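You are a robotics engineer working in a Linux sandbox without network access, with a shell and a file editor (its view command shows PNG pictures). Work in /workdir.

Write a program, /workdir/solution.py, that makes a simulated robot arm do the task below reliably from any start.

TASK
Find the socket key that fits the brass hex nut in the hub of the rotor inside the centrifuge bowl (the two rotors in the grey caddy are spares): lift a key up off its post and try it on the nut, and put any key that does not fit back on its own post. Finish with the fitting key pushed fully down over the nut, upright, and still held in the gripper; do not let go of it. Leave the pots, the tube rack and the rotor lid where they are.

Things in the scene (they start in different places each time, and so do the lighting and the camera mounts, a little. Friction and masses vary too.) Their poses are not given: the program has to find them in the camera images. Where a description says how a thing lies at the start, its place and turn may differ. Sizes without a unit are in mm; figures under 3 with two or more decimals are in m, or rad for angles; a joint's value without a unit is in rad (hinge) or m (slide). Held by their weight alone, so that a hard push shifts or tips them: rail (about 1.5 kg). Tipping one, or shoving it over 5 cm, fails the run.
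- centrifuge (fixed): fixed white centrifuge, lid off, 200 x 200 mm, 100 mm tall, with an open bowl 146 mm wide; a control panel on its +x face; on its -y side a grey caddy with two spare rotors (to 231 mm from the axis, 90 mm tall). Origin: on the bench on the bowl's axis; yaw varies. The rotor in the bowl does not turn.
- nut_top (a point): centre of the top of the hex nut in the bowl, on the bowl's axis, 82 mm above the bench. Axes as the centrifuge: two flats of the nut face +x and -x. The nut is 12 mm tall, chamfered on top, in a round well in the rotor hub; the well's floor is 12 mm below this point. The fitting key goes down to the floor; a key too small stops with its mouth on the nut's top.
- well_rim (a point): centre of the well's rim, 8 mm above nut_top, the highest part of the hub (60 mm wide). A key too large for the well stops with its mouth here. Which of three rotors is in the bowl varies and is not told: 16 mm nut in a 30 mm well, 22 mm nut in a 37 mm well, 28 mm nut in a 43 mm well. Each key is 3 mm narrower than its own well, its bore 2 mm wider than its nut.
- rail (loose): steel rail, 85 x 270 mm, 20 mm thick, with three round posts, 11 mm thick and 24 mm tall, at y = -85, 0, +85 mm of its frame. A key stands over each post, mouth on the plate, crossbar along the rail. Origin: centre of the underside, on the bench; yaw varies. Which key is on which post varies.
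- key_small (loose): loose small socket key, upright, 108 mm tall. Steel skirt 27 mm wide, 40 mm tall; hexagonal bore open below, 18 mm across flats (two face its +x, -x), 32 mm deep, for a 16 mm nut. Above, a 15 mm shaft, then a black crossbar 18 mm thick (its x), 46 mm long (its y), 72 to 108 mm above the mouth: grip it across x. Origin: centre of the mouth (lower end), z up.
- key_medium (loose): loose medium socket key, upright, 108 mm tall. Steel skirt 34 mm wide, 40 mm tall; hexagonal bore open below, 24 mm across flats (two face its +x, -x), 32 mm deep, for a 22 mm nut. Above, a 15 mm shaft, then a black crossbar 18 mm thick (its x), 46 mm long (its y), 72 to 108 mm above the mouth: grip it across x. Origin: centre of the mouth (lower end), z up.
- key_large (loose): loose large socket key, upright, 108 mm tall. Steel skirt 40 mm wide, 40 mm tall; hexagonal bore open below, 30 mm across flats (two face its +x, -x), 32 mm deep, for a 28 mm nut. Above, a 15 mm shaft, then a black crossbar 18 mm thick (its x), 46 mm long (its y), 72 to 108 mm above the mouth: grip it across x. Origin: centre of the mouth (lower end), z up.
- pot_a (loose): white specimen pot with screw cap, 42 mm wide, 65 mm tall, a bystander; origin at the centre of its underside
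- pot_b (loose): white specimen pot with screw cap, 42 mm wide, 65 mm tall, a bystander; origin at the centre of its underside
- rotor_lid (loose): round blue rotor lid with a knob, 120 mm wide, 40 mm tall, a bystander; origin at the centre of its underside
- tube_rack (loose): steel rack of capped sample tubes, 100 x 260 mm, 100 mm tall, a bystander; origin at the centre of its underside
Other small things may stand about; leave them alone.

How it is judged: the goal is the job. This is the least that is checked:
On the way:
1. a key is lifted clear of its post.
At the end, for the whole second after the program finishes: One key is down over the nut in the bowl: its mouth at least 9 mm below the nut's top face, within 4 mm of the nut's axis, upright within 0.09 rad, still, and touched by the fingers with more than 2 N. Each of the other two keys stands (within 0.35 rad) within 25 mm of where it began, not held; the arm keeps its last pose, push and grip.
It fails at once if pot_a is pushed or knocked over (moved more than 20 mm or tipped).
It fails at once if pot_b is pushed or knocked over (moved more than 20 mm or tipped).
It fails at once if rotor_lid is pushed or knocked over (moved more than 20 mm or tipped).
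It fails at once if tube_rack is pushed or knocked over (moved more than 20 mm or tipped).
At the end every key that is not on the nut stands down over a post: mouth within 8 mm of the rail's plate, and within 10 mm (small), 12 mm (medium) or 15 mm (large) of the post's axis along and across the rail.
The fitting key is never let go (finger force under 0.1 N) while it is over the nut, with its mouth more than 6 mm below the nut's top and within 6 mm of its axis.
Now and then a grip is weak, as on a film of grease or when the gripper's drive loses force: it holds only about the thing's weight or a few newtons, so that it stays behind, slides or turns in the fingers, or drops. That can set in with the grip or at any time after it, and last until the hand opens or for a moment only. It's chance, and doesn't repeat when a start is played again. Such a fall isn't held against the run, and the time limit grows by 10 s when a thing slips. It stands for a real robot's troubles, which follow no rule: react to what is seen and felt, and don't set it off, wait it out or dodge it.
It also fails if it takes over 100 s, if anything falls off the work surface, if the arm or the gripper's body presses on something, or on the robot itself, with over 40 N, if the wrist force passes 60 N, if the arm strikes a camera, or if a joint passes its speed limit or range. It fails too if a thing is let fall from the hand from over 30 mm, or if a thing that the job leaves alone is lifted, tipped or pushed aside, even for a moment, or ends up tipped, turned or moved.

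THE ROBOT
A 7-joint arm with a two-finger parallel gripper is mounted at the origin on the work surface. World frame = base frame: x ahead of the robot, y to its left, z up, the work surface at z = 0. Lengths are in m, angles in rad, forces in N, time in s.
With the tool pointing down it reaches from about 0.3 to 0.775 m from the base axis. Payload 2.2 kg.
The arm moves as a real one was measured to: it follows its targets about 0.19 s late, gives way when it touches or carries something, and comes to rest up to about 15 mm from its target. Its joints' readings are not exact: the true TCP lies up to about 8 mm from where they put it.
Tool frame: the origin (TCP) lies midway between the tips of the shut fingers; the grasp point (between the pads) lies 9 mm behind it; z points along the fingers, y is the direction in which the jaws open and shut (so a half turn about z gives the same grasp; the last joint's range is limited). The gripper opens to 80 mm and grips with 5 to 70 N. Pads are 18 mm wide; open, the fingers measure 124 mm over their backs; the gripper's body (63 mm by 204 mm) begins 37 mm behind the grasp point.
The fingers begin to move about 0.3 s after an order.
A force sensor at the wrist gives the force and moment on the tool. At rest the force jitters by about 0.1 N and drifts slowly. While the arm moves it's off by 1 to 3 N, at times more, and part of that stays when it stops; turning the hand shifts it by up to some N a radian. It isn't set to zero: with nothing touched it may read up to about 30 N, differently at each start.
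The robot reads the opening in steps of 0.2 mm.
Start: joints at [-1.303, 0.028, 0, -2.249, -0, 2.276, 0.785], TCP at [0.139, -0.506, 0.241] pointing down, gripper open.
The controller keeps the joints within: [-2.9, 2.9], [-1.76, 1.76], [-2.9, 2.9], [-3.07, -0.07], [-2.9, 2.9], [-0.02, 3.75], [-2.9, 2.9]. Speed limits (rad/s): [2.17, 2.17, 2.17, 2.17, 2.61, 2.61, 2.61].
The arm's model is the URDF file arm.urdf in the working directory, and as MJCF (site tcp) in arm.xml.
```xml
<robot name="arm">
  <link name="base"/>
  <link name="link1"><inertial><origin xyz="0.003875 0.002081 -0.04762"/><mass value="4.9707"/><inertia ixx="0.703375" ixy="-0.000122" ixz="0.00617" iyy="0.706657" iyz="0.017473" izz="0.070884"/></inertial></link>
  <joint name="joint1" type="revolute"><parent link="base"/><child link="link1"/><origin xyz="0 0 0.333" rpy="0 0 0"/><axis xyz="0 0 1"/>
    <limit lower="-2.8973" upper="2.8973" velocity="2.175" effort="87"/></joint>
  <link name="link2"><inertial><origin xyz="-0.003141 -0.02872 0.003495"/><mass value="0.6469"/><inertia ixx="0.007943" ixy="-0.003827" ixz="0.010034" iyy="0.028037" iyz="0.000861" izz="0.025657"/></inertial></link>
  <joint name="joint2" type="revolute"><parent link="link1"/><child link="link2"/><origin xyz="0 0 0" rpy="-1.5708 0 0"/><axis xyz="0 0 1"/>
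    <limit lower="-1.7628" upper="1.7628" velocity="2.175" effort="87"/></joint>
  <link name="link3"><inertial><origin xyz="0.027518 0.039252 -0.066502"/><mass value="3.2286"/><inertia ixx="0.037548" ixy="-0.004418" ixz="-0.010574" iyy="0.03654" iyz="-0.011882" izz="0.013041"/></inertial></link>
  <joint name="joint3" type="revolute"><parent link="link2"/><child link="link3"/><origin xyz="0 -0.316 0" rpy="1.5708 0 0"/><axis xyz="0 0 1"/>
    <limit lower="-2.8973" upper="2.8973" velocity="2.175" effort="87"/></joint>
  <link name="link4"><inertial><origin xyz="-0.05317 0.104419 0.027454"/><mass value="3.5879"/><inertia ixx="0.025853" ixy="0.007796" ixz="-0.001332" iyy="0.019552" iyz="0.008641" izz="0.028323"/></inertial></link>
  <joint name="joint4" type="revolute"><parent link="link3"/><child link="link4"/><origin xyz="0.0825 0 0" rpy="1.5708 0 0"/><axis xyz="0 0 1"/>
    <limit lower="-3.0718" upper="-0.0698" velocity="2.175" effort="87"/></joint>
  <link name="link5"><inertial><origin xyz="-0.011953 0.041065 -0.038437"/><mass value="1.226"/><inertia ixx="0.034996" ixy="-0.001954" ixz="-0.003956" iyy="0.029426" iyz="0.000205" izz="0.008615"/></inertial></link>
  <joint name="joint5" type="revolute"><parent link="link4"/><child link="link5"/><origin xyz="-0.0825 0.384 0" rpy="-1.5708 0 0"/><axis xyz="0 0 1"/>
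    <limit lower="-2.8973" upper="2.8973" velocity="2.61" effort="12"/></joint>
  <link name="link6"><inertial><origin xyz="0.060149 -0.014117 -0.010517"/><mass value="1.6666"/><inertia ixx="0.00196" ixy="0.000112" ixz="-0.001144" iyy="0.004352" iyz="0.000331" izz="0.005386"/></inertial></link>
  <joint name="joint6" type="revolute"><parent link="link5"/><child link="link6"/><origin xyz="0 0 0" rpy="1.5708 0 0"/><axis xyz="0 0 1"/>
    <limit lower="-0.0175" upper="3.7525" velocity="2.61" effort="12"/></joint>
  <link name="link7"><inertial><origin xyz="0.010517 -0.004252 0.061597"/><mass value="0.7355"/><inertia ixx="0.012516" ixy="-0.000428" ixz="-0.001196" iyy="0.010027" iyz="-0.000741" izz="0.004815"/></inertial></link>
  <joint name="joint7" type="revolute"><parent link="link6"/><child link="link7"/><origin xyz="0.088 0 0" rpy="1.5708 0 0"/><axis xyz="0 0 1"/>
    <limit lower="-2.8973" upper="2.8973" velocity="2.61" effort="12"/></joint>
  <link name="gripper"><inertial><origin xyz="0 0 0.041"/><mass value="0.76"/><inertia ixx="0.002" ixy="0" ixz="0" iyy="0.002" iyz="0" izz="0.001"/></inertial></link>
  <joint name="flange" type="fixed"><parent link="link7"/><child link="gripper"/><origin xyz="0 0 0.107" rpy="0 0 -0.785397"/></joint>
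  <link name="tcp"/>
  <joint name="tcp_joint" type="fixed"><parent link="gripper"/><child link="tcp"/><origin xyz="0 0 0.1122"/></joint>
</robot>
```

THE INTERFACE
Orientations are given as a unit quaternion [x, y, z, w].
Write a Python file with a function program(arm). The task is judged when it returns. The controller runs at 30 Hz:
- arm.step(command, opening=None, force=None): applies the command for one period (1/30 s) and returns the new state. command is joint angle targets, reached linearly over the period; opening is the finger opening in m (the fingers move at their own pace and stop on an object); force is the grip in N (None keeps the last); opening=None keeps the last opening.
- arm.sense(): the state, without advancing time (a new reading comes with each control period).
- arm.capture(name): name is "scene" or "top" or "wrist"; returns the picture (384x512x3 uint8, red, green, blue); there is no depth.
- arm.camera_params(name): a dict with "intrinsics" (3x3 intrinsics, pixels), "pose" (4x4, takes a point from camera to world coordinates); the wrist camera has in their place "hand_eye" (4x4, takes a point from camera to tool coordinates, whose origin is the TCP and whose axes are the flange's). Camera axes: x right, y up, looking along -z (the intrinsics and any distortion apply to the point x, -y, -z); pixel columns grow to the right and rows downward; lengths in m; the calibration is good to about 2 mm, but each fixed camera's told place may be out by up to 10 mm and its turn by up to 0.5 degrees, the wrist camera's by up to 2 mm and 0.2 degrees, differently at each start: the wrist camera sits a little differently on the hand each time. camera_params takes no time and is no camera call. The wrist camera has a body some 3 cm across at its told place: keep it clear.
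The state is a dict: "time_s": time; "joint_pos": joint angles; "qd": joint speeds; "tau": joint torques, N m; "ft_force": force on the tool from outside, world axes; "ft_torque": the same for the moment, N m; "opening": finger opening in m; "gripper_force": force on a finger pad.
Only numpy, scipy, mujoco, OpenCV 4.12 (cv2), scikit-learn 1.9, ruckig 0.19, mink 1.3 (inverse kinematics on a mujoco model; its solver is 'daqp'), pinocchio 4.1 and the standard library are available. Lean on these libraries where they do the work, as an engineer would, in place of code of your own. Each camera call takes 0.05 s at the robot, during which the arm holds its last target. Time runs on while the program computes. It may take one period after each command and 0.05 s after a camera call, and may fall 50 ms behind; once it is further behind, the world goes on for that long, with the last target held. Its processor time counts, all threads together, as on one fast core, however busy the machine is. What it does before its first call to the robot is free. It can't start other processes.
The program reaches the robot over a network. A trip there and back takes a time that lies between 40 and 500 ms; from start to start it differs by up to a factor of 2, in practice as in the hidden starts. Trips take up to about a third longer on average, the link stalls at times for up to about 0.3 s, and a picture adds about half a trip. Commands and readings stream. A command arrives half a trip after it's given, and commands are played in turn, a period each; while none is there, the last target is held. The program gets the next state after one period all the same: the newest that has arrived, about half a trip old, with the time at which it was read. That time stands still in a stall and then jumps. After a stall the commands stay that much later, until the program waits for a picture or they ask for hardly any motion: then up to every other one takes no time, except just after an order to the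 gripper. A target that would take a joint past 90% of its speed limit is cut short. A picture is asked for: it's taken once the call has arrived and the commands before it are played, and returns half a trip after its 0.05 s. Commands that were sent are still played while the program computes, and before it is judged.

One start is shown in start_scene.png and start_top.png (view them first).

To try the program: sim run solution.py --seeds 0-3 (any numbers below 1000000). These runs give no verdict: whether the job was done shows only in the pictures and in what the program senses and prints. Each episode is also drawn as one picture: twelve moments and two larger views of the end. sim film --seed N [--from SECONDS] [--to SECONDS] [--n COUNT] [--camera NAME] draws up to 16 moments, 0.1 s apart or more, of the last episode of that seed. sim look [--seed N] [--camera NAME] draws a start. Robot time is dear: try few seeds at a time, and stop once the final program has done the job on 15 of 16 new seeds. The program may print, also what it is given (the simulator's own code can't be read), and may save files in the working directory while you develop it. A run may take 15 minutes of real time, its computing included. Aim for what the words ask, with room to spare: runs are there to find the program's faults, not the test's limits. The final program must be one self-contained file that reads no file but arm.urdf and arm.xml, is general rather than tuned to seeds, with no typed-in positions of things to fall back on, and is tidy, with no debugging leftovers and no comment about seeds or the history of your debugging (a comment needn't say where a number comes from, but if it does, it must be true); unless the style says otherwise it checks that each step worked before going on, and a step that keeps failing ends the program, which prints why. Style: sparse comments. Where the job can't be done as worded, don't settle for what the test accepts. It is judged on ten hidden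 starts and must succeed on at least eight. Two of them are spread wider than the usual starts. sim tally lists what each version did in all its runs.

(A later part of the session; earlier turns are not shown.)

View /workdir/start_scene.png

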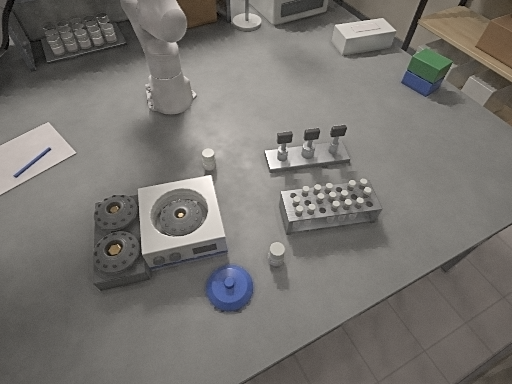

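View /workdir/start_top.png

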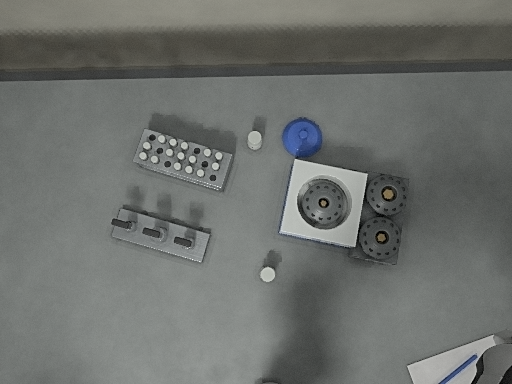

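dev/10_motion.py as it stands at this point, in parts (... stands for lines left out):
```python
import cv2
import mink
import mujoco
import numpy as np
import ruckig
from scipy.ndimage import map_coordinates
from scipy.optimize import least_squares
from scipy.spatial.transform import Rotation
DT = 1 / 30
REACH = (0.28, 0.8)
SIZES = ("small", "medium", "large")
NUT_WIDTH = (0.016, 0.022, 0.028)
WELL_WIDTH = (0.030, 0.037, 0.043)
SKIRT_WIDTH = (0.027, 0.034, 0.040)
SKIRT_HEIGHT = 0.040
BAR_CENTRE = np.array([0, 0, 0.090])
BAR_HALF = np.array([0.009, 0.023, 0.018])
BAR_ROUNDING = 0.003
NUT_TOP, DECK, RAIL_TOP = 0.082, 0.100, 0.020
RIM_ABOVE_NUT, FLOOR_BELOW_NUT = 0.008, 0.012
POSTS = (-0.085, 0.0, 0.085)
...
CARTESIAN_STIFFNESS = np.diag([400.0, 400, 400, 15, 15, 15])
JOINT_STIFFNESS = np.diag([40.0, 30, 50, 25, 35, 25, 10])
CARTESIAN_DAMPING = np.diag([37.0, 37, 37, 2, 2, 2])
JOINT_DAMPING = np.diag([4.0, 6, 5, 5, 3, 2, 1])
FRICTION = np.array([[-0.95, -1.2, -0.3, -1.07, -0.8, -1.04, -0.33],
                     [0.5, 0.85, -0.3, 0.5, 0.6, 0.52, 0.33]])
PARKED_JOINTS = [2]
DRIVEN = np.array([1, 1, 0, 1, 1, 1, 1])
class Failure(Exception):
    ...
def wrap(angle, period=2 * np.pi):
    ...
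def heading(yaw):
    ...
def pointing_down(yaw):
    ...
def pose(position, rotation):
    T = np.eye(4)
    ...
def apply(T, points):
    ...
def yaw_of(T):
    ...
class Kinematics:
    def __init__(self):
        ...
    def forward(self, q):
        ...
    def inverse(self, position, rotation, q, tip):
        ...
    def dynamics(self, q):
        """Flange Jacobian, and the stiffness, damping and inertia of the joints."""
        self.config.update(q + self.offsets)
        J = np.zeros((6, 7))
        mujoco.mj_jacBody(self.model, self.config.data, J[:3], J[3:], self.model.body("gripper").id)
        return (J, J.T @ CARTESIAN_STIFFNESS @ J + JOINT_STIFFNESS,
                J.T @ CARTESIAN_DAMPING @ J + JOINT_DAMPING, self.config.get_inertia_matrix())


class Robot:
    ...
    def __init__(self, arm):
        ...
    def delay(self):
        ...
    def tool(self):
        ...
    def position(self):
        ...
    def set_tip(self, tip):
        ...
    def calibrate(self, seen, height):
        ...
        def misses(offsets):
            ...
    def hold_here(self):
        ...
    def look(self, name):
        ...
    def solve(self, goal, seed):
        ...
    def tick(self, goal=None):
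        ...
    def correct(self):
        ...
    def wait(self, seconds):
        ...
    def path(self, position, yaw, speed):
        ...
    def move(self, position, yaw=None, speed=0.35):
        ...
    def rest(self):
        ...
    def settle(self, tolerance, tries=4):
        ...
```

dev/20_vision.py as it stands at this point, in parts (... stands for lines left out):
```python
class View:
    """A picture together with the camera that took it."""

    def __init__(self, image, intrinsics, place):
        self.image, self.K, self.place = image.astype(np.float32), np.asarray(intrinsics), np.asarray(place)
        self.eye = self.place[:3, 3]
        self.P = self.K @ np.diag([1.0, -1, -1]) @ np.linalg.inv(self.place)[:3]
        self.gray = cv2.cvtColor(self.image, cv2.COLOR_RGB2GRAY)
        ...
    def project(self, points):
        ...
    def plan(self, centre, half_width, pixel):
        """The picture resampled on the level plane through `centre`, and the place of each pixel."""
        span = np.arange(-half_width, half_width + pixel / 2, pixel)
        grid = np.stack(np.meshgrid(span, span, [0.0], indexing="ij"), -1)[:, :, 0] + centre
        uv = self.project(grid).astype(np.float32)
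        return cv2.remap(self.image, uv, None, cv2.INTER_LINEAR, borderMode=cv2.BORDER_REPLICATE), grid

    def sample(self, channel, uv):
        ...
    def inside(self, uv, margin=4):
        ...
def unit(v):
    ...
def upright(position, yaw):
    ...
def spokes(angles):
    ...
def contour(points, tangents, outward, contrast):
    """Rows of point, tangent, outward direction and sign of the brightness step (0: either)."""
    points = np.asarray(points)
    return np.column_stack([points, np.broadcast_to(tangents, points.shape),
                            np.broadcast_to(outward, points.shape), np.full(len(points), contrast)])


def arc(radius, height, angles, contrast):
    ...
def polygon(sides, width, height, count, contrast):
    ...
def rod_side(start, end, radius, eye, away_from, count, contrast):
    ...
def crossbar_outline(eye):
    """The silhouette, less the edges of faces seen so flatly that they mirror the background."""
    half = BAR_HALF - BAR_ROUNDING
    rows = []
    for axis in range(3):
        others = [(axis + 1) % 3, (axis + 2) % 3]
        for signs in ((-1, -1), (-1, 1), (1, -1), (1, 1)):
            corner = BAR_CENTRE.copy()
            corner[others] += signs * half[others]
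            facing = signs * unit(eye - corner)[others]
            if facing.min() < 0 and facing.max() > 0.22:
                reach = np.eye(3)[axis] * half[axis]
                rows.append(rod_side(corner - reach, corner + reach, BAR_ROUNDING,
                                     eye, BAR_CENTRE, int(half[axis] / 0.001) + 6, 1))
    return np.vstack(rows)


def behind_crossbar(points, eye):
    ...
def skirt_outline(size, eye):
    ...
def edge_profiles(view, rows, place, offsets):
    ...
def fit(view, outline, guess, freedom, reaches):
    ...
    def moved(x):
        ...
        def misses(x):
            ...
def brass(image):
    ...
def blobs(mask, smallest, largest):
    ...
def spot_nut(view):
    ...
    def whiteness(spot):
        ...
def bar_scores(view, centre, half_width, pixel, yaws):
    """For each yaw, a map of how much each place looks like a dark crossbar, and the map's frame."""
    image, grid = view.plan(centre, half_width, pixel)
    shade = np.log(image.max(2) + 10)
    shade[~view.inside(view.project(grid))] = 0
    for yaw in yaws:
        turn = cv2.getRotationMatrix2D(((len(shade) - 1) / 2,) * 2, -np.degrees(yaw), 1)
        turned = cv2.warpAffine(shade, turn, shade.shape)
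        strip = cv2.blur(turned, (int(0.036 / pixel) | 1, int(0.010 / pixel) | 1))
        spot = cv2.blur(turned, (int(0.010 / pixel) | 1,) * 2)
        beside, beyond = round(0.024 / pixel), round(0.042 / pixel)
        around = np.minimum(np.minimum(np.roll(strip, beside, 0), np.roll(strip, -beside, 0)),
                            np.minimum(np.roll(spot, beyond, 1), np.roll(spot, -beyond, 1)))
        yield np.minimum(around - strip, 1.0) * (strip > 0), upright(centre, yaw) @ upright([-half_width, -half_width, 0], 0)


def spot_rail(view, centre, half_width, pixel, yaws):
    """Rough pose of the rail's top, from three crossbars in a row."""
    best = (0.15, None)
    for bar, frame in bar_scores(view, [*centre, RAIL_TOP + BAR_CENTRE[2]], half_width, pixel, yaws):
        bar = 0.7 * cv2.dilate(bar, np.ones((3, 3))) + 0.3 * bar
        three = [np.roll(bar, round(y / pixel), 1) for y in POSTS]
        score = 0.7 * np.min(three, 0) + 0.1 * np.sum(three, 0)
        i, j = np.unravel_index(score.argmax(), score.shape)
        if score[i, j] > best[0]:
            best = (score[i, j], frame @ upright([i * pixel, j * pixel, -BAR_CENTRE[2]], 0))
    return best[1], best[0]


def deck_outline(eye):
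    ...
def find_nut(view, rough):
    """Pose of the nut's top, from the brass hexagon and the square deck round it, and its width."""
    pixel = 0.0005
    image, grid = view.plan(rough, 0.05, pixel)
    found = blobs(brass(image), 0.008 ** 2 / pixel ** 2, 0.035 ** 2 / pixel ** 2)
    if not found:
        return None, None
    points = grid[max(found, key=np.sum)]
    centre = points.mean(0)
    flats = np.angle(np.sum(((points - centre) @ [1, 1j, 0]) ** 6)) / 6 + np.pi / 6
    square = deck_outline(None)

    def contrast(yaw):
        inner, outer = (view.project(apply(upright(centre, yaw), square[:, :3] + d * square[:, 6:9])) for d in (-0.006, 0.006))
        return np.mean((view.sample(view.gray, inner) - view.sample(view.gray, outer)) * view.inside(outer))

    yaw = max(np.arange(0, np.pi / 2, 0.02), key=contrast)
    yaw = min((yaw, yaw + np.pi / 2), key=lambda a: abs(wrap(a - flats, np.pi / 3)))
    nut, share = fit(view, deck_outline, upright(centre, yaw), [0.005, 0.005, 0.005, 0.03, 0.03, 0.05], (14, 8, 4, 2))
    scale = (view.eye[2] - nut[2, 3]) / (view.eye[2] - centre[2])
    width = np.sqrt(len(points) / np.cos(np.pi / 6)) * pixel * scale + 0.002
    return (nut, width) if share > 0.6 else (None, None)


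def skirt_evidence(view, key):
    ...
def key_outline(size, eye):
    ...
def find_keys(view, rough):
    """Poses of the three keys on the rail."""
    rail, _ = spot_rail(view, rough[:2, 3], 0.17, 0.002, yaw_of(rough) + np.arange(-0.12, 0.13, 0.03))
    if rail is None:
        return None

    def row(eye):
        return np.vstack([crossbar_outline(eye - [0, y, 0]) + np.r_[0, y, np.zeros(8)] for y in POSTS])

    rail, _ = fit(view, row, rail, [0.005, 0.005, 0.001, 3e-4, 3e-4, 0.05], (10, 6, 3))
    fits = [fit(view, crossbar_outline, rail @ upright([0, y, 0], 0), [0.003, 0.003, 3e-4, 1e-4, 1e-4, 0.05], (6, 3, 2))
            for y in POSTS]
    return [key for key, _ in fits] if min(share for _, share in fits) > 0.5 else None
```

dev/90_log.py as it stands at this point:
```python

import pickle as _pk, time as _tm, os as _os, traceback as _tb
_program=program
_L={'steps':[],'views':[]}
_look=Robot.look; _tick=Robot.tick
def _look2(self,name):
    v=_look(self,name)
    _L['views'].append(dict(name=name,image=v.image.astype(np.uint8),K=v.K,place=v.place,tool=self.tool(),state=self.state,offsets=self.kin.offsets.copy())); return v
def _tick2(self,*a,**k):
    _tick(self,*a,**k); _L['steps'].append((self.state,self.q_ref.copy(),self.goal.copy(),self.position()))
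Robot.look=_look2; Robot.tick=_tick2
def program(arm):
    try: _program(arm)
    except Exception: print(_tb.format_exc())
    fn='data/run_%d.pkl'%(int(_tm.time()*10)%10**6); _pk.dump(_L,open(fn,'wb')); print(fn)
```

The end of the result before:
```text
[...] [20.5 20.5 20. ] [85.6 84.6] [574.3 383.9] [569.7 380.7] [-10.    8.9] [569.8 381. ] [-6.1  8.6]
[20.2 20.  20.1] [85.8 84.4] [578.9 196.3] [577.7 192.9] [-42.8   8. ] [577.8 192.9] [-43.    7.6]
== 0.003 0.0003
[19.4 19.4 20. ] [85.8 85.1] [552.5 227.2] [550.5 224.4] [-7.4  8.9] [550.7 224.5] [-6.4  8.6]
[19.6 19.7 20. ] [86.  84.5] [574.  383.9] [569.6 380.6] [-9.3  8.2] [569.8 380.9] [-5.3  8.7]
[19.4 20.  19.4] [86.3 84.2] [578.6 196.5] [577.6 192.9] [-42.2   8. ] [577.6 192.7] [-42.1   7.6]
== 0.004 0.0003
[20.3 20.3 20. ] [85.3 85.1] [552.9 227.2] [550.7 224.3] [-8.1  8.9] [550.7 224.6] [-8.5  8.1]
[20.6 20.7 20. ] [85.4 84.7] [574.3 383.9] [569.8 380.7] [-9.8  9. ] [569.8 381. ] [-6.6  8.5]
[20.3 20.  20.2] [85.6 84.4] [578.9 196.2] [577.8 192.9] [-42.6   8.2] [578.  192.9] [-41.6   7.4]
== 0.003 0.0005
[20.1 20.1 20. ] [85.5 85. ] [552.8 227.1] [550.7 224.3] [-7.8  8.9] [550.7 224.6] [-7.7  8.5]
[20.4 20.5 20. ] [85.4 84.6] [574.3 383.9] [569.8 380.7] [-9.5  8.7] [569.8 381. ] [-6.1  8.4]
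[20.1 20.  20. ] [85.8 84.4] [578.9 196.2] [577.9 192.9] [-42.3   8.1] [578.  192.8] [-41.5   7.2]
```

```bash
cd /workdir; cat > dev/10_motion.py <<'E'
"""Finds the socket key that fits the rotor nut and pushes it down over the nut."""
import itertools

import cv2
import mink
import mujoco
import numpy as np
import ruckig
from scipy.ndimage import map_coordinates
from scipy.optimize import least_squares
from scipy.spatial.transform import Rotation

DT = 1 / 30
REACH = (0.28, 0.8)

SIZES = ("small", "medium", "large")
NUT_WIDTH = np.array([0.016, 0.022, 0.028])
SKIRT_WIDTH = np.array([0.027, 0.034, 0.040])
SKIRT_HEIGHT = 0.040
BAR_CENTRE = np.array([0, 0, 0.090])
BAR_HALF = np.array([0.009, 0.023, 0.018]) - 0.0003  # its glossy edges make it look smaller
BAR_ROUNDING = 0.004
NUT_TOP, DECK, RAIL_TOP = 0.082, 0.100, 0.020
RIM_ABOVE_NUT, FLOOR_BELOW_NUT = 0.008, 0.012
POSTS = (-0.085, 0.0, 0.085)
POST_HEIGHT = 0.024

GRIP_HEIGHT = 0.075  # of the TCP above the key's mouth
GRIP_FORCE = 60.0
CARRY_HEIGHT = 0.142  # of the key's mouth
LOOK_HEIGHT = 0.24

# The arm's springs, dampers and joint friction (backward, forward), fitted to its torque readings.
CARTESIAN_STIFFNESS = np.diag([400.0, 400, 400, 15, 15, 15])
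JOINT_STIFFNESS = np.diag([40.0, 30, 50, 25, 35, 25, 10])
CARTESIAN_DAMPING = np.diag([37.0, 37, 37, 2, 2, 2])
JOINT_DAMPING = np.diag([4.0, 6, 5, 5, 3, 2, 1])
FRICTION = np.array([[-0.5, -1.15, -0.25, -1.12, -0.72, -1.04, -0.33],
                     [0.94, 0.95, -0.25, 0.46, 0.65, 0.5, 0.33]])
FRICTION_PER_RAD = np.array([0.8, 0, 0, 0, 0, 0, 0])
PARKED_JOINT = 2

UP = np.array([0.0, 0.0, 1.0])


class Failure(Exception):
    pass


class KeyLost(Exception):
    pass


def wrap(angle, period=2 * np.pi):
    return (angle + period / 2) % period - period / 2


def nearest(angle, period, to):
    return to + wrap(angle - to, period)


def unit(v):
    return v / np.linalg.norm(v, axis=-1, keepdims=True)


def heading(yaw):
    return np.stack([np.cos(yaw), np.sin(yaw), np.zeros_like(yaw)], -1)


def bearing(v):
    return np.arctan2(v[1], v[0])


def turn(rotvec):
    return Rotation.from_rotvec(rotvec).as_matrix()


def pose(position, rotation=np.eye(3)):
    T = np.eye(4)
    T[:3, :3], T[:3, 3] = rotation, position
    return T


def upright(position, yaw):
    return pose(position, turn(yaw * UP))


def apply(T, points):
    return np.asarray(points) @ T[:3, :3].T + T[:3, 3]


def between(frame, T):
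    return np.linalg.inv(frame) @ T


def yaw_of(T):
    return bearing(T[:, 0])


def hand_rotation(attitude):
    """The tool's rotation for (yaw, tilt about x, tilt about y) away from pointing down."""
    yaw, *tilt = attitude
    return turn([*tilt, 0]) @ turn(yaw * UP) @ np.diag([1.0, -1, -1])


def attitude_of(rotation, near_yaw):
    tilt = Rotation.align_vectors([rotation[:3, 2]], [-UP])[0]
    return np.r_[nearest(yaw_of(tilt.as_matrix().T @ rotation[:3, :3]), 2 * np.pi, near_yaw), tilt.as_rotvec()[:2]]


def level(yaw):
    return np.array([yaw, 0.0, 0.0])


class Kinematics:
    def __init__(self):
        self.model = mujoco.MjModel.from_xml_path("arm.xml")
        self.config = mink.Configuration(self.model)
        self.task = mink.FrameTask("tcp", "site", position_cost=1.0, orientation_cost=0.3)
        self.parked = [mink.DofFreezingTask(self.model, [PARKED_JOINT])]
        self.offsets = np.zeros(7)

    def forward(self, q):
        self.config.update(q + self.offsets)
        return self.config.get_transform_frame_to_world("tcp", "site").as_matrix()

    def inverse(self, target, q):
        self.config.update(q + self.offsets)
        self.task.set_target(mink.SE3.from_matrix(target))
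        for _ in range(20):
            v = mink.solve_ik(self.config, [self.task], 1.0, "daqp", damping=1e-5, constraints=self.parked)
            self.config.integrate_inplace(v, min(1.0, 0.2 / (np.abs(v).max() + 1e-9)))
            if np.abs(v).max() < 1e-4:
                break
        return self.config.q - self.offsets

    def dynamics(self, q):
        """Flange Jacobian, and the stiffness, damping and inertia of the joints."""
        self.config.update(q + self.offsets)
        J = np.zeros((6, 7))
        mujoco.mj_jacBody(self.model, self.config.data, J[:3], J[3:], self.model.body("gripper").id)
        return (J, J.T @ CARTESIAN_STIFFNESS @ J + JOINT_STIFFNESS,
                J.T @ CARTESIAN_DAMPING @ J + JOINT_DAMPING, self.config.get_inertia_matrix())


class Robot:
    """Moves a point of the tool, `tip`, along straight lines, making up for friction and load."""

    def __init__(self, arm):
        self.kin = Kinematics()
        self.arm = arm
        self.state = arm.sense()
        self.q_ref = self.state["joint_pos"].copy()
        self.tip = np.zeros(3)
        self.goal = np.r_[self.position(), attitude_of(self.tool(), 0.0)]
        self.velocity = np.zeros(7)
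        self.forward_share = np.full(7, 0.5)
        self.friction = FRICTION.copy()
        self.load = 0.0
        self.opening = None
        self.trips = []

    @property
    def delay(self):
        return float(np.median(self.trips)) + 0.1

    def tool(self):
        return self.kin.forward(self.state["joint_pos"])

    def position(self):
        return apply(self.tool(), self.tip)

    def resting(self):
        return np.abs(self.state["qd"]).max() < 0.012

    def set_tip(self, tip):
        self.goal[:3] += hand_rotation(self.goal[3:]) @ (tip - self.tip)
        self.tip = np.array(tip, float)

    def calibrate(self, seen, height):
        """Estimates the offsets of the joint readings from something level seen at a known height."""
        q, relative = self.state["joint_pos"], between(self.tool(), seen)

        def misses(offsets):
            self.kin.offsets = offsets
            place = self.kin.forward(q) @ relative
            return np.r_[offsets / 0.01, place[:2, 2] / 0.002, (place[2, 3] - height) / 0.001]

        self.kin.offsets = least_squares(misses, np.zeros(7)).x
        reference = self.kin.forward(self.q_ref)
        self.goal = np.r_[apply(reference, self.tip), attitude_of(reference, self.goal[3])]
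        return self.tool() @ relative

    def capture(self, name):
        before = self.state["time_s"]
        image = self.arm.capture(name)
        self.state = self.arm.sense()
        self.trips.append((self.state["time_s"] - before - 0.05) / 1.5)
        params = self.arm.camera_params(name)
        place = self.tool() @ params["hand_eye"] if name == "wrist" else params["pose"]
        return View(image, params["intrinsics"], place)

    def look(self):
        """A wrist picture taken with the arm at rest."""
        for _ in range(3):
            self.wait(0.35)
            view = self.capture("wrist")
            if self.resting():
                break
        return view

    def solve(self, seed):
        rotation = hand_rotation(self.goal[3:])
        return self.kin.inverse(pose(self.goal[:3] - rotation @ self.tip, rotation), seed)

    def tick(self, goal=None):
        q = self.q_ref
        if goal is not None:
            self.goal = np.array(goal, float)
            self.q_ref = self.solve(q)
        ahead = np.clip((self.q_ref - q) / DT, -1.8, 1.8)
        self.q_ref = q + ahead * DT
        velocity = (ahead + self.velocity) / 2
        acceleration = np.clip((ahead - self.velocity) / DT, -4, 4)
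        self.velocity = ahead
        self.forward_share = np.clip(self.forward_share + ahead * DT / 6e-4, 0, 1)
        J, K, D, M = self.kin.dynamics(q)
        torque = (self.friction[0] + self.forward_share * (self.friction[1] - self.friction[0])
                  + FRICTION_PER_RAD * q + J[2] * self.load + D @ velocity + M @ acceleration)
        self.state = self.arm.step(q + np.linalg.solve(K, torque), self.opening, GRIP_FORCE)

    def wait(self, seconds):
        for _ in range(int(np.ceil(seconds / DT))):
            self.tick()

    def move(self, position, attitude=None, speed=0.35, until=None):
        plan = ruckig.InputParameter(6)
        plan.current_position = list(self.goal)
        plan.target_position = [*position, *(self.goal[3:] if attitude is None else attitude)]
        plan.max_velocity = [speed] * 3 + [1.4, 0.7, 0.7]
        plan.max_acceleration = [0.9] * 3 + [4.0, 2.0, 2.0]
        plan.max_jerk = [5.0] * 3 + [20.0] * 3
        plan.synchronization = ruckig.Synchronization.Phase
        path = ruckig.Trajectory(6)
        ruckig.Ruckig(6).calculate(plan, path)
        for t in np.arange(DT, path.duration + DT, DT):
            self.tick(path.at_time(min(t, path.duration))[0])
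            if until is not None and until():
                break

    def rise(self, height, speed=0.25):
        if self.goal[2] < height:
            self.move([*self.goal[:2], height], speed=speed)

    def rest(self):
        self.wait(self.delay + 0.2)
        for _ in range(30):
            if self.resting():
                break
            self.tick()

    def correct(self):
        """Learns from the error at rest, clear of contact, how much torque the friction takes."""
        q = self.state["joint_pos"]
        self.q_ref = self.solve(q)
        error = self.q_ref - q
        missing = self.kin.dynamics(q)[1] @ error
        missing[PARKED_JOINT] = 0
        shares = np.array([1 - self.forward_share, self.forward_share])
        self.friction = np.clip(self.friction + 0.8 * shares * missing, FRICTION - 1.2, FRICTION + 1.2)
        self.forward_share = np.where(np.abs(error) > 3e-4, error > 0, self.forward_share)

    def settle(self, tolerance):
        self.rest()
        for _ in range(3):
            if np.linalg.norm(self.position() - self.goal[:3]) < tolerance:
                break
            self.correct()
            self.rest()

    def set_jaws(self, opening):
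        self.opening = opening
        self.wait(self.delay + 0.45)
        for _ in range(45):
            if abs(self.state["opening"] - opening) < 0.002 or (opening == 0 and self.state["gripper_force"] > 20):
                break
            self.tick()


E
cat > dev/20_vision.py <<'E'
class View:
    """A picture together with the camera that took it."""

    def __init__(self, image, intrinsics, place):
        self.image, self.K, self.place = image.astype(np.float32), np.asarray(intrinsics), np.asarray(place)
        self.eye = self.place[:3, 3]
        self.P = self.K @ np.diag([1.0, -1, -1]) @ np.linalg.inv(self.place)[:3]
        self.gray = cv2.GaussianBlur(cv2.cvtColor(self.image, cv2.COLOR_RGB2GRAY), (0, 0), 0.6)

    def project(self, points):
        h = np.asarray(points) @ self.P[:, :3].T + self.P[:, 3]
        return h[..., :2] / h[..., 2:]

    def plan(self, centre, half_width, pixel):
        """The picture resampled on the level plane through `centre`, and the place of each pixel."""
        span = np.arange(-half_width, half_width + pixel / 2, pixel)
        grid = np.stack(np.meshgrid(span, span, [0.0], indexing="ij"), -1)[:, :, 0] + centre
        uv = self.project(grid).astype(np.float32)
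        return cv2.remap(self.image, uv, None, cv2.INTER_LINEAR, borderMode=cv2.BORDER_REPLICATE), grid

    def brightness(self, uv):
        return map_coordinates(self.gray, [uv[..., 1], uv[..., 0]], order=1, mode="nearest")

    def inside(self, uv):
        return np.all((uv > 3) & (uv < np.array(self.gray.shape[::-1]) - 4), axis=-1)


def contour(points, tangents, outward, contrast):
    """Rows of point, tangent, outward direction and sign of the brightness step (0: either)."""
    return np.column_stack([points, np.broadcast_to(tangents, points.shape),
                            np.broadcast_to(outward, points.shape), np.full(len(points), contrast)])


def arc(radius, height, angles, contrast):
    return contour(radius * heading(angles) + height * UP, heading(angles + np.pi / 2), heading(angles), contrast)


def rod_side(start, end, radius, eye, away_from, count, contrast):
    points = start + np.linspace(0.05, 0.95, count)[:, None] * (end - start)
    normal = unit(np.cross(end - start, start - eye))
    normal *= np.sign(normal @ (start - away_from))
    return contour(points + radius * normal, unit(end - start), normal, contrast)


def deck_outline(eye=None):
    along = np.linspace(-0.09, 0.09, 30)[:, None]
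    return np.vstack([contour(0.1 * heading(a) + along * heading(a + np.pi / 2) + (DECK - NUT_TOP) * UP,
                              heading(a + np.pi / 2), heading(a), -1) for a in np.arange(4) * np.pi / 2])


def crossbar_outline(eye):
    """The silhouette, less the edges of faces seen so flatly that they mirror the background."""
    half = BAR_HALF - BAR_ROUNDING
    rows = []
    for axis in range(3):
        others = [(axis + 1) % 3, (axis + 2) % 3]
        for signs in itertools.product((-1, 1), repeat=2):
            corner = BAR_CENTRE.copy()
            corner[others] += signs * half[others]
            facing = signs * unit(eye - corner)[others]
            if facing.min() < 0 and facing.max() > 0.22:
                reach = np.eye(3)[axis] * half[axis]
                rows.append(rod_side(corner - reach, corner + reach, BAR_ROUNDING,
                                     eye, BAR_CENTRE, int(half[axis] / 0.001) + 6, 1))
    return np.vstack(rows)


def clear_of_crossbar(rows, eye):
    t = (BAR_CENTRE + np.array([[[-1]], [[1]]]) * (BAR_HALF + 0.0015) - eye) / (rows[:, :3] - eye + 1e-12)
    return rows[t.min(0).max(1) > t.max(0).min(1)]


def skirt_outline(size, eye):
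    radius, facing = SKIRT_WIDTH[size] / 2, bearing(eye)
    rows = [arc(radius, 0.0, facing + np.linspace(-1.3, 1.3, 40), 0),
            arc(radius - 0.0005, SKIRT_HEIGHT, np.linspace(0, 2 * np.pi, 40, endpoint=False), 0)]
    rows += [rod_side(np.zeros(3), SKIRT_HEIGHT * UP, radius, eye, heading(facing + side), 10, 0)
             for side in (-np.pi / 2, np.pi / 2)]
    return clear_of_crossbar(np.vstack(rows), eye)


def key_outline(size, sunk=0.0):
    """The outline of a key whose lowest `sunk` metres are hidden."""
    def outline(eye):
        shaft = arc(0.0075, SKIRT_HEIGHT, bearing(eye) + np.linspace(-1.2, 1.2, 16), 1)
        rows = np.vstack([crossbar_outline(eye), skirt_outline(size, eye), clear_of_crossbar(shaft, eye)])
        return rows[rows[:, 2] >= sunk - 1e-6]
    return outline


def edge_profiles(view, outline, place, offsets):
    """Brightness steps across an outline, at the given pixel offsets from it."""
    rows = outline(apply(np.linalg.inv(place), view.eye))
    points = apply(place, rows[:, :3])
    uv = view.project(points)
    tangent = unit(view.project(points + 1e-4 * rows[:, 3:6] @ place[:3, :3].T) - uv)
    outward = view.project(points + 1e-4 * rows[:, 6:9] @ place[:3, :3].T) - uv
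    normal = tangent[:, ::-1] * [1, -1]
    normal *= np.where(np.sum(normal * outward, 1) < 0, -1, 1)[:, None]
    at = uv[:, None] + offsets[:, None] * normal[:, None]
    step = np.mean([view.brightness(at + (s * tangent + 0.7 * normal)[:, None])
                    - view.brightness(at + (s * tangent - 0.7 * normal)[:, None]) for s in (-1, 0, 1)], 0)
    step /= view.brightness(at).mean(1, keepdims=True) + 40
    step = np.where(rows[:, 9:] == 0, np.abs(step), step * rows[:, 9:])
    seen = view.inside(uv)
    return rows[seen, :3], uv[seen], normal[seen], step[seen]


def support(view, outline, place):
    """From 0 to 1, how much of an outline lies on edges in the picture."""
    steps = edge_profiles(view, outline, place, np.linspace(-1, 1, 9))[3]
    return np.clip(steps.max(1) / 0.15, 0, 1).sum() / max(len(steps), 30)


def fit(view, outline, guess, freedom, reaches):
    """Fits a pose to the edges within `reaches` pixels; `freedom` is its doubt in its own six axes."""
    def moved(x):
        return guess @ pose(x[:3] * freedom[:3], turn(x[3:] * freedom[3:]))

    x = np.zeros(6)
    for reach in reaches:
        offsets = np.arange(-reach, reach + 0.1, 0.25)
        points, uv, normal, step = edge_profiles(view, outline, moved(x), offsets)
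        if len(points) < 10:
            break
        best = np.argmax(step * np.exp(-0.5 * (offsets / reach) ** 2), 1)
        weight = np.clip(step[np.arange(len(uv)), best] / 0.06 - 0.25, 0, 1) * (np.abs(offsets[best]) < reach)
        trust = np.sqrt(weight * 30 / len(uv))
        target = uv + offsets[best, None] * normal

        def misses(x):
            pixels = np.sum((view.project(apply(moved(x), points)) - target) * normal, 1)
            return np.r_[trust * np.arcsinh(pixels * 4 / reach), x]

        x = least_squares(misses, x, method="lm", max_nfev=60).x
    return moved(x)


def brass_blobs(image, pixel):
    red, green, blue = np.moveaxis(image, -1, 0)
    mask = (red - blue > 0.22 * red + 4) & (red > green) & (green > blue) & (green > 0.6 * red) & (red > 70)
    count, labels, stats, _ = cv2.connectedComponentsWithStats(mask.astype(np.uint8))
    return [labels == i for i in range(1, count) if 0.007 < np.sqrt(stats[i, cv2.CC_STAT_AREA]) * pixel < 0.035]


def spot_nut(view):
    """Rough place of the brass spot that has the white deck all round it."""
    image, grid = view.plan([0.4, 0, NUT_TOP], 0.7, 0.002)
    spots = [grid[blob].mean(0) for blob in brass_blobs(image, 0.002)]
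    spots = [spot for spot in spots if REACH[0] < np.hypot(*spot[:2]) < REACH[1]]
    ring = np.vstack([r * heading(np.linspace(0, 2 * np.pi, 48)) for r in (0.083, 0.091)]) + (DECK - NUT_TOP) * UP
    return max(spots, key=lambda spot: np.percentile(view.brightness(view.project(spot + ring)), 20), default=None)


def refit_nut(view, guess):
    nut = fit(view, deck_outline, guess, [0.005, 0.005, 0.004, 0.02, 0.02, 0.04], (16, 8, 4, 2, 2))
    return nut if support(view, deck_outline, nut) > 0.3 else None


def find_nut(view, rough):
    """Pose of the nut's top, from the brass hexagon and the square deck round it, and its width."""
    pixel = 0.0005
    image, grid = view.plan(rough, 0.05, pixel)
    blobs = brass_blobs(image, pixel)
    if not blobs:
        return None
    points = grid[max(blobs, key=np.sum)]
    centre = points.mean(0)
    flats = np.angle(np.sum(((points - centre) @ [1, 1j, 0]) ** 6)) / 6 + np.pi / 6
    square = deck_outline()

    def contrast(yaw):
        inner, outer = (view.project(apply(upright(centre, yaw), square[:, :3] + d * square[:, 6:9]))
                        for d in (-0.006, 0.006))
        return np.mean((view.brightness(inner) - view.brightness(outer)) * view.inside(outer))

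    yaw = max(np.arange(0, np.pi / 2, 0.02), key=contrast)
    yaw = min((yaw, yaw + np.pi / 2), key=lambda a: abs(wrap(a - flats, np.pi / 3)))
    nut = refit_nut(view, upright(centre, yaw))
    if nut is None:
        return None
    scale = (view.eye[2] - nut[2, 3]) / (view.eye[2] - centre[2])
    chamfers = 0.002
    return nut, np.sqrt(len(points) / np.cos(np.pi / 6)) * pixel * scale + chamfers


def bar_scores(view, centre, half_width, pixel, yaws):
    """For each yaw, a map of how much each place looks like a dark crossbar, and the map's frame."""
    image, grid = view.plan(centre, half_width, pixel)
    shade = np.log(image.max(2) + 10)
    shade[~view.inside(view.project(grid))] = 0
    beside, beyond = round(0.024 / pixel), round(0.042 / pixel)
    for yaw in yaws:
        spin = cv2.getRotationMatrix2D(((len(shade) - 1) / 2,) * 2, -np.degrees(yaw), 1)
        turned = cv2.warpAffine(shade, spin, shade.shape)
        strip = cv2.blur(turned, (int(0.036 / pixel) | 1, int(0.010 / pixel) | 1))
        spot = cv2.blur(turned, (int(0.010 / pixel) | 1,) * 2)
        around = np.minimum(np.minimum(np.roll(strip, beside, 0), np.roll(strip, -beside, 0)),
                            np.minimum(np.roll(spot, beyond, 1), np.roll(spot, -beyond, 1)))
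        yield np.minimum(around - strip, 1.0) * (strip > 0), upright(centre, yaw) @ pose([-half_width, -half_width, 0])


def spot_rail(view, centre=(0.45, 0), half_width=0.56, pixel=0.004, yaws=np.arange(-np.pi / 2, np.pi / 2, 0.07)):
    """Rough pose of the rail's top, from three crossbars in a row."""
    best, rail = 0.1, None
    for bar, frame in bar_scores(view, [*centre, RAIL_TOP + BAR_CENTRE[2]], half_width, pixel, yaws):
        bar = 0.7 * cv2.dilate(bar, np.ones((3, 3))) + 0.3 * bar
        three = [np.roll(bar, round(y / pixel), 1) for y in POSTS]
        score = 0.7 * np.min(three, 0) + 0.1 * np.sum(three, 0)
        i, j = np.unravel_index(score.argmax(), score.shape)
        if score[i, j] > best:
            best, rail = score[i, j], frame @ pose([i * pixel, j * pixel, -BAR_CENTRE[2]])
    return rail


def find_keys(view, rough):
    """Poses of the three keys on the rail."""
    rail = spot_rail(view, rough[:2, 3], 0.17, 0.002, yaw_of(rough) + np.arange(-0.12, 0.13, 0.03))
    if rail is None:
        return None

    def row(eye):
        return np.vstack([crossbar_outline(eye - [0, y, 0]) + np.r_[0, y, np.zeros(8)] for y in POSTS])

    rail = fit(view, row, rail, [0.005, 0.005, 0.001, 0.001, 0.001, 0.05], (10, 6, 3))
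    keys = [fit(view, crossbar_outline, rail @ pose([0, y, 0]), [0.003, 0.003, 2e-4, 1e-4, 1e-4, 0.05], (6, 3, 2))
            for y in POSTS]
    return keys if min(support(view, crossbar_outline, key) for key in keys) > 0.4 else None


def skirt_evidence(view, key):
    """How well a skirt of each size shows below this crossbar."""
    outlines = [lambda eye, size=size: skirt_outline(size, eye) for size in range(3)]
    return np.array([support(view, outline, fit(view, outline, key, [6e-4, 6e-4, 1e-4, 1e-4, 1e-4, 1e-4], (3, 2)))
                     for outline in outlines])


E
cat > dev/30_task.py <<'E'
class Key:
    def __init__(self, place, evidence):
        self.place = self.home = place
        self.evidence = evidence
        self.size = None
        self.tried = False


class Job:
    def __init__(self, arm):
        self.robot = Robot(arm)
        self.start = self.robot.goal.copy()
        self.nut = self.nut_size = None
        self.keys = []
        self.held = None  # pose of the gripped key in the tool frame
        self.slipped = False

    def say(self, text):
        print(f"{self.robot.state['time_s']:5.1f} s  {text}")

    def run(self):
        self.survey()
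        while not all(key.tried for key in self.keys):
            key = self.likeliest_key()
            self.approach(key)
            if key is self.likeliest_key() and self.try_key(key):
                return
        raise Failure("none of the three keys went down over the nut")

    def stand_back(self):
        self.robot.rise(LOOK_HEIGHT)
        self.robot.move(self.start[:3], self.start[3:])
        self.robot.wait(0.3)

    def survey(self):
        robot = self.robot
        for camera in ("top", "scene", "top"):
            view = robot.capture(camera)
            nut, rail = spot_nut(view), spot_rail(view)
            if nut is not None and rail is not None:
                yaw = nearest(yaw_of(rail), np.pi, bearing(rail[:, 3]))
                if (self.nut is not None or self.inspect_nut(nut, yaw)) and self.inspect_rail(rail, yaw):
                    return
            self.stand_back()
        raise Failure("could not find the nut and the three keys")

    def inspect_nut(self, rough, yaw):
        robot = self.robot
        robot.move([*(rough - 0.03 * heading(yaw))[:2], LOOK_HEIGHT], level(yaw))
        found = find_nut(robot.look(), rough)
        if found is None:
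            return False
        self.nut = robot.calibrate(found[0], NUT_TOP)
        self.nut_size = int(np.argmin(np.abs(NUT_WIDTH - found[1])))
        self.say(f"the nut measures {found[1] * 1000:.1f} mm")
        return True

    def inspect_rail(self, rough, yaw):
        self.robot.move([*(rough[:3, 3] + 0.02 * heading(yaw))[:2], LOOK_HEIGHT], level(yaw))
        view = self.robot.look()
        for place in find_keys(view, rough) or []:
            self.keys.append(Key(upright([*place[:2, 3], RAIL_TOP], yaw_of(place)), skirt_evidence(view, place)))
        return bool(self.keys)

    def likeliest_key(self):
        sizes = max(itertools.permutations(range(3)),
                    key=lambda sizes: sum(key.evidence[size] for key, size in zip(self.keys, sizes)))
        for key, size in zip(self.keys, sizes):
            key.size = size
        return min((key for key in self.keys if not key.tried), key=lambda key: abs(key.size - self.nut_size))

    def try_key(self, key):
        """Tries a key on the nut, and puts it back if it does not fit."""
        self.say(f"trying the {SIZES[key.size]} key")
        for _ in range(5):
            try:
                if self.pick_up(key):
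                    if not key.tried and self.fit_on_nut(key):
                        return True
                    key.tried = True
                    self.say("it does not fit: putting it back")
                    self.put_back(key)
                    return False
            except KeyLost:
                self.say("the key is no longer in the fingers")
                self.retrieve(key)
            self.approach(key)
        raise Failure("the key keeps slipping out of the grip")

    def grip_yaw(self, key):
        return nearest(yaw_of(key.place) + np.pi / 2, np.pi, bearing(key.place[:, 3]) + np.pi / 4)

    def refit_standing(self, view, key, outline, reaches):
        place = fit(view, outline, key.place, [0.004, 0.004, 1e-4, 0.001, 0.001, 0.05], reaches)
        if support(view, outline, place) < 0.35:
            return False
        key.place = upright([*place[:2, 3], key.place[2, 3]], yaw_of(place))
        return True

    def approach(self, key):
        """Brings the open fingers over a standing key and takes a closer look at it."""
        robot = self.robot
        robot.opening = 0.044
        above = key.place[:3, 3] + 0.135 * UP
        robot.move(above, level(self.grip_yaw(key)))
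        for _ in range(2):
            view = robot.look()
            if self.refit_standing(view, key, crossbar_outline, (16, 10, 5, 2)):
                key.evidence = key.evidence + skirt_evidence(view, key.place)
                self.refit_standing(view, key, key_outline(key.size), (4, 2))
                robot.correct()
                return
        raise Failure("the key is not where it was seen")

    def pick_up(self, key):
        """Grips the key and lifts it; lets go again, with the key still down, if it does not come along."""
        robot = self.robot
        for _ in range(4):
            robot.move(key.place[:3, 3] + GRIP_HEIGHT * UP, level(self.grip_yaw(key)), speed=0.15)
            self.refit_standing(robot.look(), key, key_outline(key.size), (8, 4, 2))
            self.held = between(robot.tool(), key.place)
            if np.all(np.abs(self.held[:3, 3] - GRIP_HEIGHT * UP) < [0.002, 0.0015, 0.002]):
                break
            robot.correct()
        if np.linalg.norm(key.place[:3, 3] - key.home[:3, 3]) < 0.01 and not self.slipped:
            key.home = key.place
        robot.set_jaws(0.0)
        robot.set_tip(self.held[:3, 3])
        self.slipped = False
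        down, unloaded = robot.goal[:3].copy(), robot.state["ft_force"][2]
        robot.load = 2.0
        robot.move(down + 0.015 * UP, speed=0.08)
        self.track(robot.look(), key)
        if self.slipped:
            self.say("the key slid in the fingers: gripping it again")
            robot.move([*down[:2], min(down[2], robot.goal[2])], speed=0.08)
            self.let_go()
            return False
        robot.load = np.clip(unloaded - robot.state["ft_force"][2], 1.2, 3.2)
        robot.rise(CARRY_HEIGHT)
        return True

    def fingers_empty(self):
        return self.robot.state["opening"] < 0.012

    def track(self, view, key, sunk=0.0):
        """Updates the key's pose in the fingers; its depth is kept unless it is seen to have moved."""
        if self.fingers_empty():
            raise KeyLost
        tool, outline = self.robot.tool(), key_outline(key.size, sunk)
        expected = tool @ self.held
        place = fit(view, outline, expected, [0.002, 0.001, 1e-4, 0.003, 0.003, 0.02], (5, 3, 2))
        quality = support(view, outline, place)
        if quality < 0.8:
            starts = [expected @ pose(BAR_CENTRE - slide * UP, turn([swing, 0, 0])) @ pose(-BAR_CENTRE)
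                      for slide in np.arange(-0.012, 0.031, 0.006) for swing in (-0.1, 0, 0.1)]
            fits = [fit(view, outline, start, [0.001, 0.003, 0.004, 0.08, 0.003, 0.01], (10, 5, 2)) for start in starts]
            other = max(fits, key=lambda other: support(view, outline, other))
            print("DBG", round(quality, 2), round(support(view, outline, other), 2), (between(expected, other)[:3, 3] * 1e3).round(1), between(expected, other)[:2, 2].round(3))
            if support(view, outline, other) > quality + 0.12:
                place, self.slipped = other, True
        self.held = between(tool, place)
        self.robot.set_tip(self.held[:3, 3])

    def attitude_for(self, target, period):
        """The hand's attitude, close to its present yaw, that gives the held key the target's axes."""
        robot = self.robot
        now = hand_rotation(robot.goal[3:]) @ self.held[:3, :3]
        spin = nearest(0.0, period, yaw_of(now) - yaw_of(target))
        return attitude_of(turn((yaw_of(target) + spin) * UP) @ self.held[:3, :3].T, robot.goal[3])

    def carry(self, target, period):
        self.robot.rise(CARRY_HEIGHT)
        self.robot.move([*target[:2, 3], CARRY_HEIGHT], self.attitude_for(target, period))
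        if self.fingers_empty():
            raise KeyLost

    def observe(self, key, sunk=0.0):
        """Looks at the nut and the held key together; returns the mouth's place in the nut's frame."""
        for _ in range(3):
            view = self.robot.look()
            nut = refit_nut(view, self.nut)
            if nut is not None:
                self.nut = nut
                self.track(view, key, sunk)
                return apply(np.linalg.inv(nut), self.robot.position())
        raise Failure("lost sight of the centrifuge")

    def fit_on_nut(self, key):
        robot = self.robot
        self.carry(self.nut, np.pi / 3)
        nudges = [(0, 0), (1, 0), (-1, 0), (0, 1), (0, -1)] if key.size == self.nut_size else [(0, 0)]
        for nudge in nudges:
            shift = 0.0015 * hand_rotation(robot.goal[3:]) @ [*nudge, 0]
            for _ in range(5):
                robot.move(self.nut[:3, 3] + shift + (RIM_ABOVE_NUT + 0.006) * UP, self.attitude_for(self.nut, np.pi / 3), 0.15)
                self.observe(key)
                miss = robot.position() - self.nut[:3, 3] - shift
                print("DBG miss", (miss * 1e3).round(1), (self.held[:3, 3] * 1e3).round(1), self.held[:2, 2].round(3))
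                if np.hypot(*miss[:2]) < 0.0006:
                    break
                robot.correct()
            if self.press(key, shift):
                return True
        return False

    def press(self, key, shift):
        """Lowers the key from just above the well; tells whether it is then pressed on the well's floor."""
        robot = self.robot
        hanging = robot.state["ft_force"][2]
        deep_enough = FLOOR_BELOW_NUT - 0.002
        robot.move(self.nut[:3, 3] + shift - (FLOOR_BELOW_NUT + 0.002) * UP, speed=0.03)
        for _ in range(4):
            mouth = self.observe(key, sunk=RIM_ABOVE_NUT + FLOOR_BELOW_NUT + 0.005)
            push = robot.state["ft_force"][2] - hanging
            print("DBG press", (mouth * 1e3).round(1), round(push, 1), robot.state["gripper_force"])
            if -mouth[2] < deep_enough - 0.003 * self.slipped and push > 3:
                break
            if push > robot.load + 2 and robot.state["gripper_force"] > 3:
                self.say(f"the {SIZES[key.size]} key fits: {-mouth[2] * 1000:.1f} mm down over the nut, "
                         f"{np.hypot(*mouth[:2]) * 1000:.1f} mm off its axis, pressed with {push:.1f} N")
                return True
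            robot.move(robot.goal[:3] - 0.007 * UP, speed=0.03)
        self.say(f"the key stops with its mouth {mouth[2] * 1000:+.1f} mm from the nut's top")
        robot.rise(self.nut[2, 3] + RIM_ABOVE_NUT + 0.006, speed=0.08)
        return False

    def let_go(self):
        robot = self.robot
        robot.load = 0.0
        robot.set_jaws(0.044)
        robot.set_tip(np.zeros(3))
        robot.rise(robot.goal[2] + 0.06)

    def put_back(self, key):
        robot = self.robot
        self.carry(key.home, np.pi)
        for nudge in ((0, 0), (1, 0), (-1, 0), (0, 1), (0, -1)):
            spot = apply(key.home, [*(0.004 * np.array(nudge)), 0])
            robot.move(spot + (POST_HEIGHT + 0.008) * UP, speed=0.2)
            self.track(robot.look(), key)
            robot.move(spot + (POST_HEIGHT + 0.008) * UP, self.attitude_for(key.home, np.pi))
            robot.settle(0.0012)
            robot.move(spot - 0.003 * UP, speed=0.05)
            self.track(robot.look(), key)
            if robot.position()[2] < RAIL_TOP + 0.005:
                key.place = key.home
                self.let_go()
                return
            robot.rise(RAIL_TOP + POST_HEIGHT + 0.008, speed=0.08)
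        raise Failure("the key does not go back down over its post")

    def retrieve(self, key):
        self.robot.load = 0
        self.robot.look()
        self.stand_back()
        self.robot.capture("top"); self.robot.capture("scene")
        raise Failure("dropped")


def program(arm):
    job = Job(arm)
    try:
        job.run()
    except Failure as failure:
        job.say(f"stopped: {failure}")
E
sed -i 's/_look=Robot.look/_look=Robot.capture/; s/Robot.look=_look2/Robot.capture=_look2/' dev/90_log.py
cat > dev/mk.sh <<'E'
cd /workdir; cat dev/10_motion.py dev/20_vision.py dev/30_task.py > dev/full.py; grep -v 'print("DBG' dev/full.py > solution.py; cat dev/full.py $1 dev/90_log.py > dev/try.py
E
sh dev/mk.sh; sim run dev/try.py --seeds 3-6
```

```text
seed 3: ran (40.99 s, 2.7 s of it while the program computed)
  peaks (forces smoothed over 0.04 s; joint_speed as a share of its limit): {'wrist_N': 4.67, 'joint_speed': 0.58}
  printed:
      2.6 s  the nut measures 27.7 mm
      7.2 s  trying the large key
    DBG 0.6 0.76 [-1.5 -0.5 -1.3] [-0.001 -0.009]
     10.5 s  the key slid in the fingers: gripping it again
    DBG 0.59 0.76 [-1.3 -0.7 -2.1] [-0.    -0.013]
     17.4 s  the key slid in the fingers: gripping it again
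    DBG 0.59 0.75 [-1.4 -0.6 -1.8] [-0.001 -0.013]
     24.4 s  the key slid in the fingers: gripping it again
    DBG 0.75 0.75 [-1.5 -0.6 -1.7] [-0.002 -0.01 ]
    DBG miss [ 0.4  1.3 15.9] [-0.2 -1.8 76. ] [-0.002 -0.002]
    DBG miss [-0.5  0.6 15.4] [-0.2 -1.8 76. ] [-0.003 -0.002]
    DBG miss [ 0.4 -0.  14.4] [-0.2 -1.8 76. ] [-0.003 -0.003]
    DBG press [  0.9  -0.1 -11.6] 0.9 59.99086797237396
    DBG press [  1.5  -0.4 -11.6] 5.7 60.0013142824173
     39.6 s  the large key fits: 11.6 mm down over the nut, 1.6 mm off its axis, pressed with 5.7 N
    data/run_226705.pkl
seed 4: ran (28.68 s, 1.69 s of it while the program computed)
  peaks (forces smoothed over 0.04 s; joint_speed as a share of its limit): {'wrist_N': 5.81, 'joint_speed': 0.49}
  printed:
      3.0 s  the nut measures 15.7 mm
      8.1 s  trying the small key
    DBG 0.56 0.72 [-0.9 -2.2 -4.6] [-0.005 -0.01 ]
     11.7 s  the key slid in the fingers: gripping it again
    DBG 0.59 0.71 [-0.7 -1.9 -3.8] [-0.003 -0.01 ]
    DBG miss [ 0.5  0.  13.7] [ 0.5 -0.9 75.3] [-0.    -0.007]
    DBG press [ -0.7   1.1 -12.3] 1.2 59.77993369102478
    DBG press [ -1.    0.9 -12.4] 6.5 59.759262800216675
     27.2 s  the small key fits: 12.4 mm down over the nut, 1.3 mm off its axis, pressed with 6.5 N
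    data/run_226559.pkl
seed 5: ran (20.72 s, 0.38 s of it while the program computed)
  peaks (forces smoothed over 0.04 s; joint_speed as a share of its limit): {'wrist_N': 3.09, 'joint_speed': 0.49}
  printed:
      2.7 s  the nut measures 21.9 mm
      7.4 s  trying the medium key
    DBG miss [ 1.8 -3.3 12.5] [ 0.2 -1.1 75.4] [ 0.004 -0.   ]
    DBG miss [ 0.9  0.1 13.2] [ 0.2 -1.1 75.4] [ 0.005 -0.001]
    DBG miss [ 0.1  0.4 13.9] [ 0.2 -1.1 75.4] [ 0.005 -0.001]
    DBG press [ -0.9  -0.2 -12.9] 1.0 27.220965027809143
    DBG press [ -1.6   1.  -14.7] 4.3 27.221137583255768
     19.3 s  the medium key fits: 14.7 mm down over the nut, 1.9 mm off its axis, pressed with 4.3 N
    data/run_226457.pkl
seed 6: ran (21.57 s, 0.92 s of it while the program computed)
  peaks (forces smoothed over 0.04 s; joint_speed as a share of its limit): {'wrist_N': 5.59, 'joint_speed': 0.59}
  printed:
      2.8 s  the nut measures 28.0 mm
      8.1 s  trying the large key
    DBG 0.74 0.75 [-0.8 -0.3 -0.9] [-0.002 -0.003]
    DBG miss [ 0.6 -0.4 13.7] [ 0.5 -1.1 75.3] [-0.003 -0.005]
    DBG miss [ 0.3 -0.1 14.1] [ 0.5 -1.  75.3] [-0.003 -0.006]
    DBG press [ -1.9   0.5 -11.8] 1.4 59.96950685977936
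    DBG press [ -2.5   0.6 -11.7] 7.7 59.9735552072525
     20.1 s  the large key fits: 11.7 mm down over the nut, 2.5 mm off its axis, pressed with 7.7 N
    data/run_226463.pkl
seed 3 drawn, picture: /workdir/pics/film_9_3.png
seed 4 drawn, picture: /workdir/pics/film_9_4.png
seed 5 drawn, picture: /workdir/pics/film_9_5.png
seed 6 drawn, picture: /workdir/pics/film_9_6.png
4 run
```

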